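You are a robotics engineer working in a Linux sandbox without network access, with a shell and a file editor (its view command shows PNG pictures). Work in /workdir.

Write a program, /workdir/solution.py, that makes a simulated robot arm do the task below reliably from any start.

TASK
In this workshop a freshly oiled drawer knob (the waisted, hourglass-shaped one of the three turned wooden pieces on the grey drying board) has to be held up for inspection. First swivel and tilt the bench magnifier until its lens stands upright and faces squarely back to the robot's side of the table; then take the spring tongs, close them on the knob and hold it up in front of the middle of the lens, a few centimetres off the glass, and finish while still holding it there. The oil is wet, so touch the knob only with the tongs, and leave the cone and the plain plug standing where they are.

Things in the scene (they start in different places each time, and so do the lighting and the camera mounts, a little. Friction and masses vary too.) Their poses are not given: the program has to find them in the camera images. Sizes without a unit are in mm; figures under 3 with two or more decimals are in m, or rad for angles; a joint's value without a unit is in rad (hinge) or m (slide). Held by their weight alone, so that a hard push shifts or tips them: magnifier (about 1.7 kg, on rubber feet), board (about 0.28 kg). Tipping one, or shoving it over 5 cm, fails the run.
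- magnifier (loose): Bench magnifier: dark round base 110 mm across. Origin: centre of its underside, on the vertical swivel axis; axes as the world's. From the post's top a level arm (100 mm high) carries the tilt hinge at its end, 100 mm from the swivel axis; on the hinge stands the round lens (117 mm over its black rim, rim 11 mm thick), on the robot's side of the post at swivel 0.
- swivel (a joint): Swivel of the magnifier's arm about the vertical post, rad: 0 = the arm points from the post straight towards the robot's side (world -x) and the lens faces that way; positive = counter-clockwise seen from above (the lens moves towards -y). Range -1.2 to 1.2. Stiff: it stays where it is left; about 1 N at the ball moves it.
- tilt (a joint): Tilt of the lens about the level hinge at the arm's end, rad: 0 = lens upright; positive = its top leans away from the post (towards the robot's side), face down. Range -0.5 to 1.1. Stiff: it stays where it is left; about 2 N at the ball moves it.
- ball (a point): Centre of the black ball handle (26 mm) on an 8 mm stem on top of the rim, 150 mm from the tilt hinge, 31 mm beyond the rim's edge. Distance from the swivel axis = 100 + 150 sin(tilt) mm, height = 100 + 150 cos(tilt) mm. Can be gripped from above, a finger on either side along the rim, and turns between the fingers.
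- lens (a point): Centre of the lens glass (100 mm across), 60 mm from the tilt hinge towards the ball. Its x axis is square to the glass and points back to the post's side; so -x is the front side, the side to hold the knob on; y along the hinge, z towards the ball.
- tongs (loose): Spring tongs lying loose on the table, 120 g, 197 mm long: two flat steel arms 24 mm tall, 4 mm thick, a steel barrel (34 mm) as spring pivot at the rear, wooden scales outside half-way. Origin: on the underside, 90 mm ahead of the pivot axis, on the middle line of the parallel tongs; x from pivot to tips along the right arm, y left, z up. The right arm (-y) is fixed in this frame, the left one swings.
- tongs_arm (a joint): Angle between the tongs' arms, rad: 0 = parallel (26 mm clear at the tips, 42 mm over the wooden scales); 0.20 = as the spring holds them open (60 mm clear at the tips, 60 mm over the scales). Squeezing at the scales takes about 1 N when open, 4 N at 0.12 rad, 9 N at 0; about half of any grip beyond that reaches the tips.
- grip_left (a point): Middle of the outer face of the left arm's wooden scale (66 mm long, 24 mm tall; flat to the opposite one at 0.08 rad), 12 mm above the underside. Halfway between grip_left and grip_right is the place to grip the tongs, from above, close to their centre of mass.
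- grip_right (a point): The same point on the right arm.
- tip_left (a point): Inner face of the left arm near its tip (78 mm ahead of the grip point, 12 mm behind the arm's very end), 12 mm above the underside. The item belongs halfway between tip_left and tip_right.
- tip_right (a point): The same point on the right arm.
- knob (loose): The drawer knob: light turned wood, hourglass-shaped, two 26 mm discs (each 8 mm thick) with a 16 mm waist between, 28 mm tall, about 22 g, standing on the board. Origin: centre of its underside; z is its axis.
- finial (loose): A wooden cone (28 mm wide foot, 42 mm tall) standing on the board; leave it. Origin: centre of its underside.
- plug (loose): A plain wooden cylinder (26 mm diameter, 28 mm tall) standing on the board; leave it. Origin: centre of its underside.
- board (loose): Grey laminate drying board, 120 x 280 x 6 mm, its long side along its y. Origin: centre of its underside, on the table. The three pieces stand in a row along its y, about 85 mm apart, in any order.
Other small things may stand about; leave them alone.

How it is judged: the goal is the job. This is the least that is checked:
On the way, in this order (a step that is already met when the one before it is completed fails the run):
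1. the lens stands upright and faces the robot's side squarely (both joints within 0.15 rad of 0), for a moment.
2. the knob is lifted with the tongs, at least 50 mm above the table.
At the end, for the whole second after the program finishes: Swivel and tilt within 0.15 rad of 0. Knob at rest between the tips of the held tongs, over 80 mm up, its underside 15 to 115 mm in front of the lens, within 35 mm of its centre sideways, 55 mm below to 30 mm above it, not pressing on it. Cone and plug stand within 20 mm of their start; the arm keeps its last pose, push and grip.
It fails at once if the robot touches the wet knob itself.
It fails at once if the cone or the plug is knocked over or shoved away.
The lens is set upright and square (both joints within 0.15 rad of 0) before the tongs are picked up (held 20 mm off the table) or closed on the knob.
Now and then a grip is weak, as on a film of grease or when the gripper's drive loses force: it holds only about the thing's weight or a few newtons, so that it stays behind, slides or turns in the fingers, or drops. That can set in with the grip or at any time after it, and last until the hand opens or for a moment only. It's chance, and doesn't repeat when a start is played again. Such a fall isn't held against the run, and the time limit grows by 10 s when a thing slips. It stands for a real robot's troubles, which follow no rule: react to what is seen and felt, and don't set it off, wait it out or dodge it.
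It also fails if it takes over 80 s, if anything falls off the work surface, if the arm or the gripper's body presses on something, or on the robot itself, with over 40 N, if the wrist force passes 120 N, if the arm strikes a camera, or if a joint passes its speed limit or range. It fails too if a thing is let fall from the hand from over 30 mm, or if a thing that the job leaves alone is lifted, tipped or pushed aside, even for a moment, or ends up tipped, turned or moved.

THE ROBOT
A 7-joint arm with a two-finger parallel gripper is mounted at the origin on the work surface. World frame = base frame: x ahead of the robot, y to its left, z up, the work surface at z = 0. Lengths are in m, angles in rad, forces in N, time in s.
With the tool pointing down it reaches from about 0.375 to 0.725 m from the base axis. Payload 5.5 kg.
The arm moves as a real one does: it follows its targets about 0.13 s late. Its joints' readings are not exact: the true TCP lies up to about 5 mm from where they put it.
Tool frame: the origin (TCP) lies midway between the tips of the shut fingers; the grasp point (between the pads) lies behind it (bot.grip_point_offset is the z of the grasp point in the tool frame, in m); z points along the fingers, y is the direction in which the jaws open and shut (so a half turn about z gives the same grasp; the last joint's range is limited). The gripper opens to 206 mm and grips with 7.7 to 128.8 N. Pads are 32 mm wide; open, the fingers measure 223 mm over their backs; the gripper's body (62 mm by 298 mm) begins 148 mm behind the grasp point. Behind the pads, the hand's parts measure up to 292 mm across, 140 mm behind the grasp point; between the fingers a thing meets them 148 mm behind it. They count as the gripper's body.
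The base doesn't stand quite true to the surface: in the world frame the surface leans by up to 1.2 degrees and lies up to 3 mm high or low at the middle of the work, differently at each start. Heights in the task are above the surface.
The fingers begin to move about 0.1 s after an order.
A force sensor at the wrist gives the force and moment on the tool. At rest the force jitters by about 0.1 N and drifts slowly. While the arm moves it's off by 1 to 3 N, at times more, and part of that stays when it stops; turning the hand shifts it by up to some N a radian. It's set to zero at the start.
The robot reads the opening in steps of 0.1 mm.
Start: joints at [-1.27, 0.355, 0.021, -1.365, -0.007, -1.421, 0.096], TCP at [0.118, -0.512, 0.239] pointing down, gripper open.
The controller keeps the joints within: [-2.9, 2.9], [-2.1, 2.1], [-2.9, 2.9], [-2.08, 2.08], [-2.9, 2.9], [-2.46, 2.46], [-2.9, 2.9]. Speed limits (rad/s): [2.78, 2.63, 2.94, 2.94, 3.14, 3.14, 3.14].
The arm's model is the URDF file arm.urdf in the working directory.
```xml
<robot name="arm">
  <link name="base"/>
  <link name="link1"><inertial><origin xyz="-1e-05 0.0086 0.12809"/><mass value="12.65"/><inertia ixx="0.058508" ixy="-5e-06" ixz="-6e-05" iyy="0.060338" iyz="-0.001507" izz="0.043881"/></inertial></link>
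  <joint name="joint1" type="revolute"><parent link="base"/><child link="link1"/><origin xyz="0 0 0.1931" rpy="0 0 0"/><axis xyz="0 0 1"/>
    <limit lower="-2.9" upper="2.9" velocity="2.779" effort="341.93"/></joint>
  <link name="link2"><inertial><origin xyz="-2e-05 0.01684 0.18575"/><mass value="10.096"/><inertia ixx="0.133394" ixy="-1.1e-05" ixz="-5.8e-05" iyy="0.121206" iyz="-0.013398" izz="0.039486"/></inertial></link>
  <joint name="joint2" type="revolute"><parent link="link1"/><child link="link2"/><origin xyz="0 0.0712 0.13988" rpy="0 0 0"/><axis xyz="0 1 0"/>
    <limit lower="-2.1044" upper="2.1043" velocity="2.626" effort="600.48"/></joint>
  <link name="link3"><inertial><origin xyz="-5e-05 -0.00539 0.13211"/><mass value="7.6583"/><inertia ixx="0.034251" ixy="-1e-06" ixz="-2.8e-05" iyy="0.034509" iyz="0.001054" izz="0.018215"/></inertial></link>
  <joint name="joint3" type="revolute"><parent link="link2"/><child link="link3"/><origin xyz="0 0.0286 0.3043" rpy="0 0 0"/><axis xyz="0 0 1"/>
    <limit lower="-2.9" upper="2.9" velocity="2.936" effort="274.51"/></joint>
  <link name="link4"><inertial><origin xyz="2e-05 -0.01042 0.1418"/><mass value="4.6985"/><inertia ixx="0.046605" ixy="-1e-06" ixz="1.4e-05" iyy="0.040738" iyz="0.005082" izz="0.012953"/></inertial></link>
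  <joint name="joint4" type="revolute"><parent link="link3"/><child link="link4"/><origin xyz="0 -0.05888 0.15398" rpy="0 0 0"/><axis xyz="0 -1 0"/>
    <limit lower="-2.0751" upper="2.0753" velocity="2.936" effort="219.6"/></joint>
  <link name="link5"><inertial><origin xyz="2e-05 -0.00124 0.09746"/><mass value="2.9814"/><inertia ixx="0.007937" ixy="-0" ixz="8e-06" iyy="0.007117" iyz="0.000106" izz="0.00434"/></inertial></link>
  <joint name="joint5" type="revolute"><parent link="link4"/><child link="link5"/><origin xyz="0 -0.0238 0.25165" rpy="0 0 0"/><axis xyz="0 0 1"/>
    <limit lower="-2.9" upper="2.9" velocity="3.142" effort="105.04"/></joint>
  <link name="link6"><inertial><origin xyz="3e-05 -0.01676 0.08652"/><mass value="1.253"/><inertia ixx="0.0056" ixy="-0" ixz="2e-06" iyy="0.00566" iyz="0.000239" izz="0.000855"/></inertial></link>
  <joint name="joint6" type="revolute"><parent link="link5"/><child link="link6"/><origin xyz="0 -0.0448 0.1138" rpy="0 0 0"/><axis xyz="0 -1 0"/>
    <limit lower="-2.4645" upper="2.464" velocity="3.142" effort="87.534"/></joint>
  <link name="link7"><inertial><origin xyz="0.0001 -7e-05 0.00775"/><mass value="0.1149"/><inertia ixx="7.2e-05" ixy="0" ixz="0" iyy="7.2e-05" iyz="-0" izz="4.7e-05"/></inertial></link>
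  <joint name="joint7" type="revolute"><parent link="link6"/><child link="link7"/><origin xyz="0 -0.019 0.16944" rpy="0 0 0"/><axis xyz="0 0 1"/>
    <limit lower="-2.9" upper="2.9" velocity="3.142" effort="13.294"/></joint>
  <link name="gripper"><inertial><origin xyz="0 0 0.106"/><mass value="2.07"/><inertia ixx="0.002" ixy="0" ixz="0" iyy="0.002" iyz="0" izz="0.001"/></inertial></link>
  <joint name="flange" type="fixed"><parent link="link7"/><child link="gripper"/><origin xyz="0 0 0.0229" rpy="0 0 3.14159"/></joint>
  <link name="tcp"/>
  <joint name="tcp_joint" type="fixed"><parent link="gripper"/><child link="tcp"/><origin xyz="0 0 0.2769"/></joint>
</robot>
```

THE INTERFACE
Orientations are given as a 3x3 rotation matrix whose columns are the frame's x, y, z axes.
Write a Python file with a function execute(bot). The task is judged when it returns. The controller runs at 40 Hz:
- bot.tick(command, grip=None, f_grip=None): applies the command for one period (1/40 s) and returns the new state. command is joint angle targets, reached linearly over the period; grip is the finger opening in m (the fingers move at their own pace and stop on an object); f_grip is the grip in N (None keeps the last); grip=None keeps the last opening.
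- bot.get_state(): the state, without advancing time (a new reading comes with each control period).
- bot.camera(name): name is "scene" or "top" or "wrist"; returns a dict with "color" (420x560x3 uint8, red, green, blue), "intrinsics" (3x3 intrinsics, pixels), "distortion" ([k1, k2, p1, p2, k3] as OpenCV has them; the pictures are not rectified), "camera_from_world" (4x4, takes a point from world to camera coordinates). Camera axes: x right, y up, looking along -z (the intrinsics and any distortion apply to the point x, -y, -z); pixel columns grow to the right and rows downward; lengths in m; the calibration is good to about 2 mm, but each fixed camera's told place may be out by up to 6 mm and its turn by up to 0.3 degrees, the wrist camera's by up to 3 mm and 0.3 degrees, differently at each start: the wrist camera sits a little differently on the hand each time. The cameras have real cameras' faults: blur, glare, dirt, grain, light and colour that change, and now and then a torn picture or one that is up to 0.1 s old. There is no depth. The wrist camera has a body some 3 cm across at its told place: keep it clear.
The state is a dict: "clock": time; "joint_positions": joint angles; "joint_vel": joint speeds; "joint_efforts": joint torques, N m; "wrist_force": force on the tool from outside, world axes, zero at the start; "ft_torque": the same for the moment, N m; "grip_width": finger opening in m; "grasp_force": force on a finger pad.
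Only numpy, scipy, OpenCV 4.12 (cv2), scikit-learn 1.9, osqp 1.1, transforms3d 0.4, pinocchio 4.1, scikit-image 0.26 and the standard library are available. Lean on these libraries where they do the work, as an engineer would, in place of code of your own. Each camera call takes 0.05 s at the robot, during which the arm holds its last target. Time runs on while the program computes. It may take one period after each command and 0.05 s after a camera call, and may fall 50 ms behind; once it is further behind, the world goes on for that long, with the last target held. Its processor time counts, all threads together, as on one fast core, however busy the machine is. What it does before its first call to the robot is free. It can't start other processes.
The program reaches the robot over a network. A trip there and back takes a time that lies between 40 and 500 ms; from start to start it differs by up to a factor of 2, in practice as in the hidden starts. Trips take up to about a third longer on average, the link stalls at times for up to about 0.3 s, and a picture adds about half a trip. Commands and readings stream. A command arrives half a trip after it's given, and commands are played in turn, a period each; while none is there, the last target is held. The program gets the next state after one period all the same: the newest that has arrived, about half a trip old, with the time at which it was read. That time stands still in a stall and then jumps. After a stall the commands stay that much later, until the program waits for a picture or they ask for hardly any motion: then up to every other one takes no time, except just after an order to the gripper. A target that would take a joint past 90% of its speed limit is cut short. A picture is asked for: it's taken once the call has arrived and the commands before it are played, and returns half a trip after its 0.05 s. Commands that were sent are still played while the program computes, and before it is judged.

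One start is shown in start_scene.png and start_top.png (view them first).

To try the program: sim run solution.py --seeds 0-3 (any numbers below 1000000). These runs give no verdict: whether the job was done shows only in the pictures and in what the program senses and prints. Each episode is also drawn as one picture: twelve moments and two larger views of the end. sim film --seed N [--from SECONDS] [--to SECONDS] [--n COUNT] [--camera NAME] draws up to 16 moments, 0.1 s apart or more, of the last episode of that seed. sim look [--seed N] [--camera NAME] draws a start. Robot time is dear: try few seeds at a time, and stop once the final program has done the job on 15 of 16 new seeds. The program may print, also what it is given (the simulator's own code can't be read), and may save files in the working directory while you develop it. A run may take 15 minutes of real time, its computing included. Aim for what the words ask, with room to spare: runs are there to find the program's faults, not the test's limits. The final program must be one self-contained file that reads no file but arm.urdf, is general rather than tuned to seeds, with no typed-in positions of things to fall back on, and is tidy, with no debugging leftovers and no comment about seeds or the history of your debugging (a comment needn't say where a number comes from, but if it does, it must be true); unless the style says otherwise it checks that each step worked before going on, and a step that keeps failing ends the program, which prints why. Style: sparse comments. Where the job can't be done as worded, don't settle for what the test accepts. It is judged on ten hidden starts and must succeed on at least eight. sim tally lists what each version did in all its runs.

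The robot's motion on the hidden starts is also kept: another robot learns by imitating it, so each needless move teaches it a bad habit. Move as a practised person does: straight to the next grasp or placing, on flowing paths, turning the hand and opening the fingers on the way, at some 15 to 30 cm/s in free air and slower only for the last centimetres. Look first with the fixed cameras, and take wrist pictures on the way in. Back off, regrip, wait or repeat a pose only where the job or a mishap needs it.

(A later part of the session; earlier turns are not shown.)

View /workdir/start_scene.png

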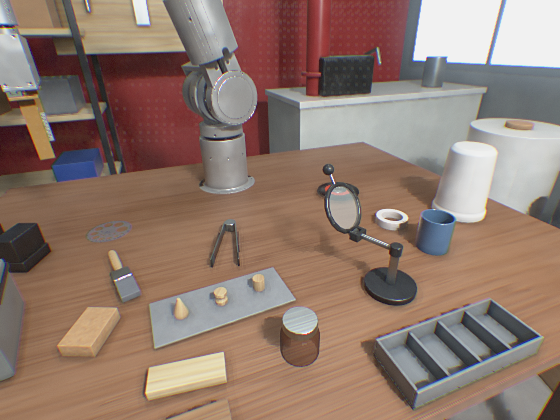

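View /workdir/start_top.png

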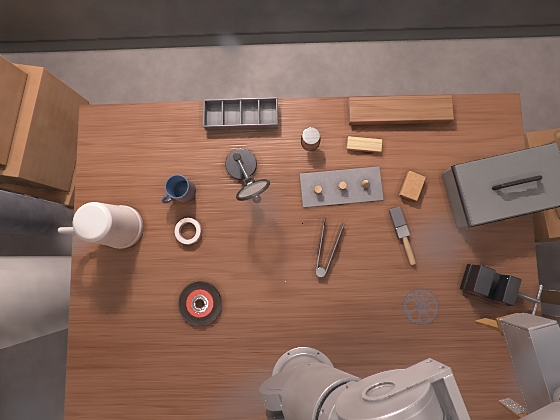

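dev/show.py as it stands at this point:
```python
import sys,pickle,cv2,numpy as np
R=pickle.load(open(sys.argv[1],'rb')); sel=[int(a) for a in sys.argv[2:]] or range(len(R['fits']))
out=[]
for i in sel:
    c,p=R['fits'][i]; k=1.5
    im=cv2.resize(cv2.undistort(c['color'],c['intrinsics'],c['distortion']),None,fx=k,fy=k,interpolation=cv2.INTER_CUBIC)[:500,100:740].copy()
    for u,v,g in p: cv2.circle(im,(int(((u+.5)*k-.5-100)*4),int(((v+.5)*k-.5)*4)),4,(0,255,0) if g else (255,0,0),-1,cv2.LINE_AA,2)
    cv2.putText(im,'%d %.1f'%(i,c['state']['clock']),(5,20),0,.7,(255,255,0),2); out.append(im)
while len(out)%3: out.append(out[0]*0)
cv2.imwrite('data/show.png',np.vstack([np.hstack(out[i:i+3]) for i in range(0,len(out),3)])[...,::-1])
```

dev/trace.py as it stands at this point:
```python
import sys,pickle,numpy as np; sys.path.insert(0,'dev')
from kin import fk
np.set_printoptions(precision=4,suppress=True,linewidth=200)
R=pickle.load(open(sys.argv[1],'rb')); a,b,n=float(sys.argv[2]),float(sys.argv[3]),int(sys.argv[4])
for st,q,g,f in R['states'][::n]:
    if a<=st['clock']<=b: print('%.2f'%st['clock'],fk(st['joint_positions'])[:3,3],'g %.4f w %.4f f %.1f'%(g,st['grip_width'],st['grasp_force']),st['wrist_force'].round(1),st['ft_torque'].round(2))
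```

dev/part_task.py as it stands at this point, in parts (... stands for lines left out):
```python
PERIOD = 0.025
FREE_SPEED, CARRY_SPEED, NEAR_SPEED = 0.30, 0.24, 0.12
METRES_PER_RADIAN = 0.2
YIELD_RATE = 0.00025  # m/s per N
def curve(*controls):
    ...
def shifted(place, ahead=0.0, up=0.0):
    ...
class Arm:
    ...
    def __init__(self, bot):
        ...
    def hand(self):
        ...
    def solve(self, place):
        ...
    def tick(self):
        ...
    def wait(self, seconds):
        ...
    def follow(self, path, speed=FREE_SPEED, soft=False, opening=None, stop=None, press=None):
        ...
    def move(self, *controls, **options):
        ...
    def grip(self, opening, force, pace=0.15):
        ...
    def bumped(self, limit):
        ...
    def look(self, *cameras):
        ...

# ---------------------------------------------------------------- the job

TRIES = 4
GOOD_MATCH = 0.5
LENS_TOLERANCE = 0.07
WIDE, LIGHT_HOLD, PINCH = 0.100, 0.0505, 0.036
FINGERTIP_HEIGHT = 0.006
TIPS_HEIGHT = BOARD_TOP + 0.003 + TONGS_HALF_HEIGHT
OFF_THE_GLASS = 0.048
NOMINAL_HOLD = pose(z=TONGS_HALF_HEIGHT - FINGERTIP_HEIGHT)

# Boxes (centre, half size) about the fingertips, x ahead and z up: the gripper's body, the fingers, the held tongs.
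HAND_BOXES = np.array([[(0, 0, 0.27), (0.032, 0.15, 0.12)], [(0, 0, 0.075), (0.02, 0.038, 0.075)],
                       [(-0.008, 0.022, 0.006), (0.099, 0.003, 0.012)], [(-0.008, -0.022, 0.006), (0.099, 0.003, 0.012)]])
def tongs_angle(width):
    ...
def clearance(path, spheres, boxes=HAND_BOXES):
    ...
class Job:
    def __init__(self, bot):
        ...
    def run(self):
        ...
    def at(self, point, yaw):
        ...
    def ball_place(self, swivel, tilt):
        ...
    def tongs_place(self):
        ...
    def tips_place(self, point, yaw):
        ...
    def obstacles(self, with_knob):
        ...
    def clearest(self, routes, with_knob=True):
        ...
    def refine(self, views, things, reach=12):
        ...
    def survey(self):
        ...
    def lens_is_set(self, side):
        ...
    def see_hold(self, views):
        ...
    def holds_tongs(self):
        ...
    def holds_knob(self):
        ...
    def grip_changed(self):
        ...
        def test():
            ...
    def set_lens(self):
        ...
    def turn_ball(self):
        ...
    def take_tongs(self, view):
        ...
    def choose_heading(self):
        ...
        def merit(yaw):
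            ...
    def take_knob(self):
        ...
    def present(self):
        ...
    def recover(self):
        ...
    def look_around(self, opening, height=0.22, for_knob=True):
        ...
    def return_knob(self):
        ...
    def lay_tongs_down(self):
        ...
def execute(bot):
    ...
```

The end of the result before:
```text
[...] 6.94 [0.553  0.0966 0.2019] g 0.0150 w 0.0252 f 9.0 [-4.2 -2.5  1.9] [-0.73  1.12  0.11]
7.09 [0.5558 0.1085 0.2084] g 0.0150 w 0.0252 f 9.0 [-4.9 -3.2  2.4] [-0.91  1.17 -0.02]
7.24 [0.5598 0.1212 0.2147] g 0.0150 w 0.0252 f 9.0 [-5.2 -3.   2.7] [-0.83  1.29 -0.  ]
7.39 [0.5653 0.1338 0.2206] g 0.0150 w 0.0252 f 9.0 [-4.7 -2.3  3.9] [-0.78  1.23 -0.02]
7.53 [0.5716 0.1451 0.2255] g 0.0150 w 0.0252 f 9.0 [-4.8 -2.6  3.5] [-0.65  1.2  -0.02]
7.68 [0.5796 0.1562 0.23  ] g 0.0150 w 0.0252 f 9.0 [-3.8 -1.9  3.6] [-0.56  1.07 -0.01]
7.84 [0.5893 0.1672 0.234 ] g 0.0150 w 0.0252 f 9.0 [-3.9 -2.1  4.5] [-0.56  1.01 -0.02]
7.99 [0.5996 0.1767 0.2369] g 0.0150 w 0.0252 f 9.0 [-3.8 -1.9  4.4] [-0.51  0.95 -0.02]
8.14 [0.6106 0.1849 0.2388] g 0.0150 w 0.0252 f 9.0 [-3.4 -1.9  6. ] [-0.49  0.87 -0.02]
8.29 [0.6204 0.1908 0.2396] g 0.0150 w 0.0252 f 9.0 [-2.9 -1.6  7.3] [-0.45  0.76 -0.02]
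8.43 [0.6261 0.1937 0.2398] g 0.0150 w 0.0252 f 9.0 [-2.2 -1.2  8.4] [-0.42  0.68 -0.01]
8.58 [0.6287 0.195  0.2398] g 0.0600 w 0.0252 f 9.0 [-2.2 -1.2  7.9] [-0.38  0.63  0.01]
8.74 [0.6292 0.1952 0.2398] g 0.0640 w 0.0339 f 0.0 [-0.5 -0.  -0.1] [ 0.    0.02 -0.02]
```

```bash
cd /workdir; sed -i 's/^FINGERTIP_HEIGHT = 0.006/FINGERTIP_HEIGHT = 0.007/; s/BOARD_TOP + 0.003 + TONGS/BOARD_TOP + 0.002 + TONGS/' dev/part_task.py
cat > dev/tamper.py <<'E'
class Tamper(Spy):
    n = 0; done = False; active = False
    def tick(s, q, g=None, f=None):
        key, after, width, hold = MODE
        if not s.done and not s.active and abs(g - key) < 1e-6:
            s.n += 1
            if s.n > after: s.active = True; s.n = 0; print('TAMPER', s.bot.get_state()['clock'])
        if s.active:
            s.n += 1
            if (hold and s.n > hold) or (not hold and g > width + .005): s.active, s.done = False, True
            else: g = max(g, width)
        return Spy.tick(s, q, g, f)
E
cat > dev/tam.sh <<'E'
(cat dev/tamper.py; echo "MODE = $1") > dev/tam_$2.py
cat dev/part_vision.py dev/part_task.py dev/part_log.py dev/tam_$2.py > dev/t_$2.py
sim run dev/t_$2.py --seeds $2-$2 | cut -c1-260 | grep -v -e cues -e survey
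E
sh dev/tam.sh "(0.036, 55, 0.054, 0)" 10; sh dev/tam.sh "(0.036, 45, 0.075, 14)" 11;  sh dev/tam.sh "(0.0505, 25, 0.075, 14)" 12
```

```text
seed 10: ran (41.83 s, 0.53 s of it while the program computed)
  peaks (forces smoothed over 0.04 s; joint_speed as a share of its limit): {'wrist_N': 14.88, 'joint_speed': 0.4}
  printed:
    4.46 refine {'magnifier': 0.78, 'board': 1.0} magnifier[0.7418 0.1889 0.4647 0.5993] 
    10.43 refine {'magnifier': 0.93, 'board': 0.94} magnifier[0.7421 0.1889 0.0165 0.0314] 
    10.43 refine {'tongs': 0.95, 'board': 1.0} tongs[ 0.4385  0.0046  0.012   0.     -0.     -0.1242  0.2023] 
    heading 0.10000000000000142 (np.float64(0.028389173584042186), np.float64(0.03703170502889667))
    gaps [0.015 0.015 0.015 0.015]
    13.94 refine {'knob': 1.0, 'board': 1.0} knob[ 0.6553 -0.0288  0.02    0.      0.      0.    ] 
    13.94 held 0 [-0.0025  0.0049 -0.0017] {'tongs': 0.77} tongs[ 0.5198 -0.0375  0.0451 -0.0069  0.0109  0.1272  0.0936] 
    gaps [0.015 0.015 0.015 0.015]
    TAMPER 16.875
    Mishap: the grip gave way while the knob was carried
    gaps [0.015 0.015]
    20.75 refine {'board': 0.96} 
    knob options [(0.99, 0.9, array([ 0.632, -0.2  ,  0.02 ,  0.   ,  0.   ,  0.   ])), (0.98, 0.9, array([ 0.632, -0.2  ,  0.019,  0.   ,  1.571,  0.   ])), (0.98, 0.89, array([ 0.632, -0.2  ,  0.019,  0.   ,  1.571,  0.262]))] [np.float32(0.16507506), np.flo
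    20.83 refine {'knob': 0.0} knob[ 0.632 -0.2    0.02   0.     0.     0.   ] 
    gaps [0.015 0.015]
    gaps [0.015 0.015]
    25.09 refine {'board': 0.96} 
    25.17 refine {'tongs': 0.95} tongs[0.4433 0.0087 0.011  0.     0.0027 0.0215 0.202 ] 
    26.48 refine {'tongs': 0.98, 'board': 1.0} tongs[0.4423 0.0092 0.0108 0.     0.0031 0.021  0.2022] 
    heading 0.3000000000000016 (np.float64(0.0033747156269384377), np.float64(0.006251119644947831))
    gaps [0.015 0.015 0.015 0.015]
    30.36 refine {'knob': 0.12, 'board': 0.96} knob[ 0.6374 -0.1935  0.02   -0.      0.      0.    ] 
    Mishap: the knob is not where it was seen
    gaps [0.015 0.015]
    32.48 refine {'board': 0.96} 
    knob options [(1.19, 0.89, array([ 0.632, -0.2  ,  0.019,  0.   ,  1.571,  0.   ])), (1.18, 0.89, array([ 0.632, -0.2  ,  0.019,  0.   ,  1.571,  0.262])), (1.14, 0.9, array([ 0.632, -0.2  ,  0.02 ,  0.   ,  0.   ,  0.   ]))] [np.float32(0.17635714), np.fl
    32.57 refine {'knob': 0.15} knob[ 0.6362 -0.2037  0.019   0.      1.5708 -0.0915] 
    gaps [0.015 0.015]
    gaps [0.015 0.015]
    37.19 refine {'board': 0.96} 
    37.27 refine {'tongs': 0.93} tongs[0.44   0.0052 0.0107 0.     0.0025 0.0134 0.2019] 
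    38.52 refine {'tongs': 0.97, 'board': 1.0} tongs[0.4386 0.0053 0.0105 0.     0.0029 0.0143 0.2021] 
    heading -0.09765753432560142 (np.float64(-0.009156132474608858), np.float64(-0.008083304617329621))
    Stopped: the knob lies where the tongs cannot get at it
    data/r_010246.pkl
seed 10 drawn, picture: /workdir/pics/film_22_10.png
1 run
seed 11: ran (46.27 s, 0.76 s of it while the program computed)
  peaks (forces smoothed over 0.04 s; joint_speed as a share of its limit): {'wrist_N': 16.87, 'joint_speed': 0.45}
  printed:
    4.38 refine {'magnifier': 0.86, 'board': 1.0} magnifier[0.701  0.2089 0.4095 0.4625] 
    10.04 refine {'magnifier': 0.98, 'board': 0.94} magnifier[0.7011 0.209  0.0637 0.0091] 
    10.04 refine {'tongs': 0.98, 'board': 1.0} tongs[ 0.4379 -0.1082  0.012  -0.     -0.     -0.1879  0.2007] 
    heading -0.09999999999999876 (np.float64(0.029920830321422936), np.float64(0.040839082232907706))
    gaps [0.015 0.015 0.015 0.015]
    13.26 refine {'knob': 1.0, 'board': 1.0} knob[ 0.6613 -0.1599  0.02    0.      0.     -0.    ] 
    13.26 held 0 [-0.0018 -0.0006 -0.0033] {'tongs': 0.89} tongs[ 0.5223 -0.1457  0.0439  0.0046  0.0129 -0.1051  0.1007] 
    gaps [0.015 0.015 0.015 0.015]
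    TAMPER 15.9583
    Mishap: the grip gave way while the knob was carried
    gaps [0.015 0.015]
    18.12 refine {'board': 0.96} 
    knob options [(1.98, 0.8, array([ 0.576, -0.028,  0.013,  0.   ,  1.571,  0.785])), (1.98, 0.77, array([ 0.576, -0.028,  0.013,  0.   ,  1.571,  0.524])), (1.94, 0.76, array([ 0.576, -0.028,  0.013,  0.   ,  1.571,  0.262]))] [np.float32(0.5163476), np.flo
    18.23 refine {'knob': 0.5} knob[ 0.5767 -0.0212  0.013   0.      1.5708  0.6793] 
    18.29 refine {'tongs': 0.92} tongs[ 0.5126  0.0093  0.0119  0.     -0.001   0.276   0.2011] 
    19.83 refine {'tongs': 0.97, 'board': 1.0} tongs[0.5111 0.0098 0.0112 0.     0.0003 0.2737 0.2015] 
    heading 0.6804481472101713 (np.float64(0.024576266106274752), np.float64(0.04586810703183608))
    gaps [0.0033 0.0087 0.0084 0.0094]
    23.38 refine {'knob': 0.4, 'board': 1.0} knob[ 0.574  -0.018   0.013   0.      1.5708  0.7225] 
    Mishap: the knob is not where it was seen
    gaps [0.015 0.015]
    25.49 refine {'board': 0.96} 
    knob options [(2.03, 0.78, array([ 0.572, -0.024,  0.013,  0.   ,  1.571,  0.785])), (2.01, 0.79, array([ 0.572, -0.024,  0.013,  0.   ,  1.571,  1.047])), (1.99, 0.74, array([ 0.572, -0.024,  0.013,  0.   ,  1.571,  0.524]))] [np.float32(0.5358171), np.fl
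    25.57 refine {'knob': 0.15} knob[ 0.5742 -0.0122  0.013   0.      1.5708  0.4628] 
    gaps [0.015 0.015]
    gaps [0.015 0.015]
    29.43 refine {'board': 0.96} 
    29.50 refine {'tongs': 0.94} tongs[ 0.4388 -0.1125  0.0103 -0.      0.0012 -0.0006  0.2028] 
    30.72 refine {'tongs': 0.95, 'board': 1.0} tongs[ 0.4382 -0.1109  0.0102 -0.      0.0013  0.0004  0.2033] 
    heading 0.46432430336942243 (np.float64(0.025375439901132085), np.float64(0.0530636955307191))
    gaps [0.015 0.015 0.015 0.015]
    33.97 refine {'knob': 0.35, 'board': 0.92} knob[ 0.5765 -0.0126  0.013   0.      1.5708  0.4657] 
    Mishap: the knob is not where it was seen
    gaps [0.015 0.015]
    35.95 refine {'board': 0.96} 
    knob options [(2.05, 0.78, array([ 0.572, -0.024,  0.013,  0.   ,  1.571,  0.785])), (2.02, 0.79, array([ 0.572, -0.024,  0.013,  0.   ,  1.571,  1.047])), (2.01, 0.74, array([ 0.572, -0.024,  0.013,  0.   ,  1.571,  0.524]))] [np.float32(0.53733224), np.f
    36.05 refine {'knob': 0.45} knob[ 0.5743 -0.0174  0.013  -0.      1.5708  0.8681] 
    gaps [0.015 0.015]
    gaps [0.015 0.015]
    40.01 refine {'board': 0.96} 
    40.07 refine {'tongs': 0.97} tongs[ 0.4389 -0.1121  0.01   -0.      0.0007 -0.0076  0.2027] 
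    41.27 refine {'tongs': 0.97, 'board': 1.0} tongs[ 0.4385 -0.1105  0.0099 -0.      0.0006 -0.0066  0.2033] 
    heading 0.8673594220566612 (np.float64(0.021311024425356866), np.float64(0.0524486984756591))
    gaps [0.015 0.015 0.015 0.015]
    44.88 refine {'knob': 0.3, 'board': 1.0} knob[ 0.579  -0.0149  0.013  -0.      1.5708  0.8311] 
    Mishap: the knob is not where it was seen
    Stopped: the knob is not where it was seen, after 4 tries
    data/r_033895.pkl
seed 11 drawn, picture: /workdir/pics/film_23_11.png
1 run
seed 12: ran (25.62 s, 0.45 s of it while the program computed)
  peaks (forces smoothed over 0.04 s; joint_speed as a share of its limit): {'wrist_N': 17.45, 'joint_speed': 0.36}
  printed:
    4.53 refine {'magnifier': 0.86, 'board': 1.0} magnifier[0.7131 0.2486 0.4798 0.5372] 
    10.18 refine {'magnifier': 0.98, 'board': 1.0} magnifier[0.7133 0.2488 0.0148 0.0206] 
    10.23 refine {'tongs': 0.95, 'board': 1.0} tongs[ 0.4531 -0.0109  0.012   0.      0.      0.3033  0.2016] 
    heading 0.2000000000000015 (np.float64(0.029531152019543285), np.float64(0.04137362676652502))
    gaps [0.015 0.015 0.015 0.015]
    TAMPER 12.3583
    Mishap: the tongs slipped on the way to the knob
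    gaps [0.015 0.015]
    14.83 refine {'board': 1.0} 
    14.91 refine {'tongs': 0.94} tongs[ 0.4579 -0.0259  0.012   0.      0.0058  0.2272  0.2005] 
    16.39 refine {'tongs': 0.97, 'board': 1.0} tongs[ 0.4573 -0.0268  0.0122  0.      0.0048  0.2273  0.2008] 
    heading 0.10000000000000142 (np.float64(0.029850002831526827), np.float64(0.04238483347057205))
    gaps [0.015 0.015 0.015 0.015]
    19.68 refine {'knob': 0.88, 'board': 0.93} knob[ 0.6455 -0.1129  0.02    0.      0.      0.    ] 
    19.68 held 0 [-0.0026  0.0011  0.0012] {'tongs': 0.81} tongs[ 0.5102 -0.1233  0.0483  0.0149  0.0043  0.1052  0.0937] 
    gaps [0.015 0.015 0.015 0.015]
    24.18 held 0 [-0.0008  0.0004 -0.0016] {'tongs': 0.68} tongs[ 0.4841  0.2433  0.1589  0.0197  0.0071  0.0194 -0.0004] 
    24.18 held 0.25 [-0.0009  0.0003 -0.0022] {'tongs': 0.66} tongs[0.4841 0.2436 0.1587 0.0198 0.014  0.0183 0.0001] 
    24.23 held -0.25 [0.0013 0.0013 0.011 ] {'tongs': 0.53} tongs[ 0.4877  0.2437  0.1551  0.0175 -0.1984  0.0319 -0.0036] 
    24.23 held 0.5 [-0.0083 -0.0014 -0.0245] {'tongs': 0.47} tongs[0.4789 0.2424 0.151  0.0196 0.1918 0.0087 0.0146] 
    24.23 held -0.5 [-0.0077  0.0031  0.0353] {'tongs': 0.36} tongs[ 0.4892  0.244   0.1542  0.0206 -0.5514  0.0563 -0.0117] 
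    data/r_006487.pkl
seed 12 drawn, picture: /workdir/pics/film_24_12.png
1 run
```

View /workdir/pics/film_22_10.png

```bash
cd /workdir; python3 dev/show.py data/r_010246.pkl 8 9 10; cp data/show.png data/show2.png; python3 dev/show.py data/r_033895.pkl 8 9 10 13 14 17; python3 dev/trace.py data/r_033895.pkl 5.4 8.3 4 | cut -c1-100
```

View /workdir/data/show2.png

View /workdir/data/show.png

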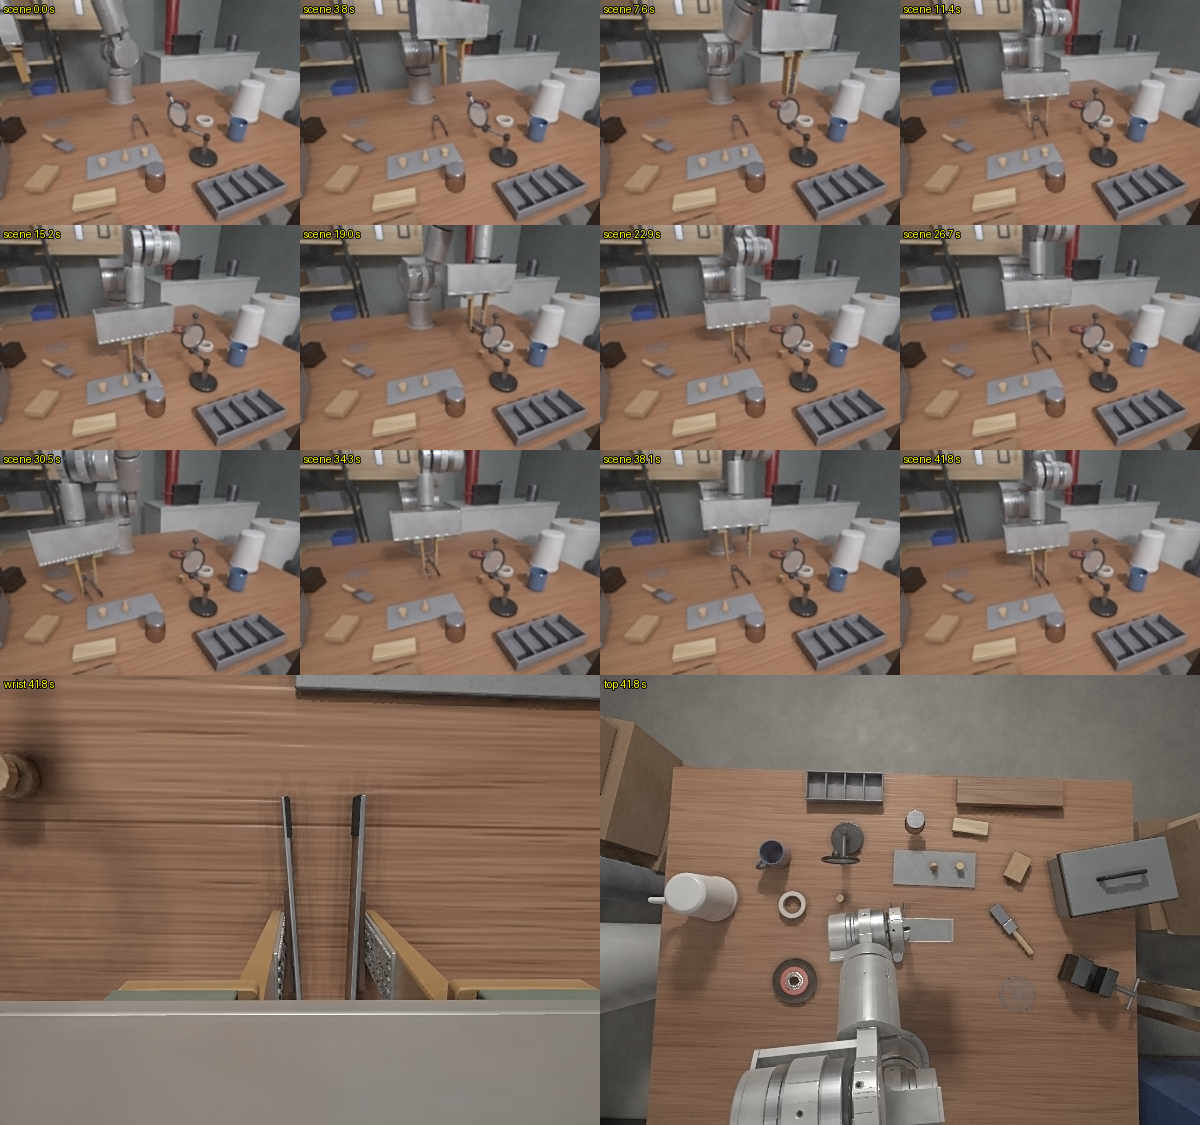

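```text
5.43 [0.5535 0.1416 0.2202] g 0.0395 w 0.0500 f 0.0 [0.1 0.1 0.1] [ 0.02 -0.01  0.01]
5.53 [0.5535 0.1417 0.2193] g 0.0255 w 0.0500 f 0.0 [ 0.1  0.  -0. ] [ 0.01  0.   -0.  ]
5.63 [0.5536 0.1417 0.2191] g 0.0150 w 0.0416 f 0.0 [ 0.1 -0.1  0.2] [ 0.01 -0.   -0.01]
5.72 [0.5537 0.1417 0.2191] g 0.0150 w 0.0296 f 0.0 [ 0.1 -0.1  0.1] [-0.01 -0.   -0.01]
5.83 [0.5537 0.1417 0.219 ] g 0.0150 w 0.0252 f 9.0 [-1.1 -0.1  1.3] [0.04 0.36 0.02]
5.92 [0.5536 0.1417 0.2189] g 0.0150 w 0.0252 f 9.0 [-0.7  0.2  1.9] [0.07 0.28 0.02]
6.03 [0.5535 0.1417 0.2188] g 0.0150 w 0.0252 f 9.0 [-0.9  0.   3.3] [0.04 0.28 0.03]
6.13 [0.5534 0.1416 0.2185] g 0.0150 w 0.0252 f 9.0 [-4.7 -1.3 10.8] [-0.39  1.39  0.07]
6.23 [0.5537 0.1415 0.2179] g 0.0150 w 0.0252 f 9.0 [-7.7 -2.4 15. ] [-0.58  2.21  0.04]
6.33 [0.5549 0.1425 0.2184] g 0.0150 w 0.0252 f 9.0 [-6.5 -4.7  9.9] [-1.14  1.91  0.03]
6.43 [0.5574 0.147  0.2203] g 0.0150 w 0.0252 f 9.0 [-6.7 -4.  10.1] [-1.11  1.89  0.03]
6.53 [0.5607 0.1534 0.2226] g 0.0150 w 0.0252 f 9.0 [-6.2 -3.3  9.7] [-0.93  1.7   0.03]
6.63 [0.565  0.1609 0.2249] g 0.0150 w 0.0252 f 9.0 [-5.1 -2.3  8.6] [-0.8   1.45  0.01]
6.73 [0.5699 0.1686 0.2271] g 0.0150 w 0.0252 f 9.0 [-3.6 -1.8  7.7] [-0.7   1.25  0.01]
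6.83 [0.5748 0.1752 0.2288] g 0.0150 w 0.0252 f 9.0 [-3.3 -1.5  7. ] [-0.61  1.1   0.02]
6.93 [0.5811 0.1823 0.2305] g 0.0150 w 0.0252 f 9.0 [-2.5 -2.2  6.8] [-0.59  0.96  0.  ]
7.03 [0.5867 0.188  0.2317] g 0.0150 w 0.0252 f 9.0 [-2.9 -1.7  6.2] [-0.53  0.86  0.01]
7.13 [0.5935 0.194  0.2326] g 0.0150 w 0.0252 f 9.0 [-2.5 -1.2  5.7] [-0.47  0.75  0.01]
7.23 [0.5993 0.1983 0.2331] g 0.0150 w 0.0252 f 9.0 [-1.9 -1.2  6. ] [-0.45  0.68  0.01]
7.33 [0.6036 0.2012 0.2333] g 0.0150 w 0.0252 f 9.0 [-2.  -1.5  6.4] [-0.46  0.62  0.01]
7.42 [0.6062 0.2028 0.2333] g 0.0150 w 0.0252 f 9.0 [-2.  -1.3  6.6] [-0.38  0.6   0.03]
7.53 [0.6079 0.2038 0.2334] g 0.0600 w 0.0252 f 9.0 [-1.8 -1.2  6. ] [-0.38  0.56  0.03]
7.63 [0.6085 0.2042 0.2334] g 0.0600 w 0.0252 f 9.0 [-1.8 -1.3  5.9] [-0.39  0.56  0.03]
7.73 [0.6084 0.2043 0.2333] g 0.0620 w 0.0339 f 0.0 [ 0.7 -0.  -0.1] [ 0.04 -0.05  0.01]
7.83 [0.6073 0.2049 0.2337] g 0.0659 w 0.0544 f 0.0 [ 0.1 -0.2  0.1] [-0.    0.02 -0.  ]
7.92 [0.6069 0.2062 0.2341] g 0.0698 w 0.0605 f 0.0 [ 0.  -0.   0.6] [ 0.03 -0.02  0.  ]
8.03 [0.6054 0.2076 0.2341] g 0.0737 w 0.0651 f 0.0 [ 1.4  0.4 -0.2] [ 0.09 -0.18 -0.01]
8.13 [0.5982 0.2064 0.2346] g 0.0776 w 0.0691 f 0.0 [ 1.6  0.7 -0.4] [ 0.11 -0.11 -0.  ]
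8.23 [0.587  0.2019 0.2354] g 0.0815 w 0.0730 f 0.0 [1.1 0.6 0.4] [ 0.12 -0.11  0.01]
```

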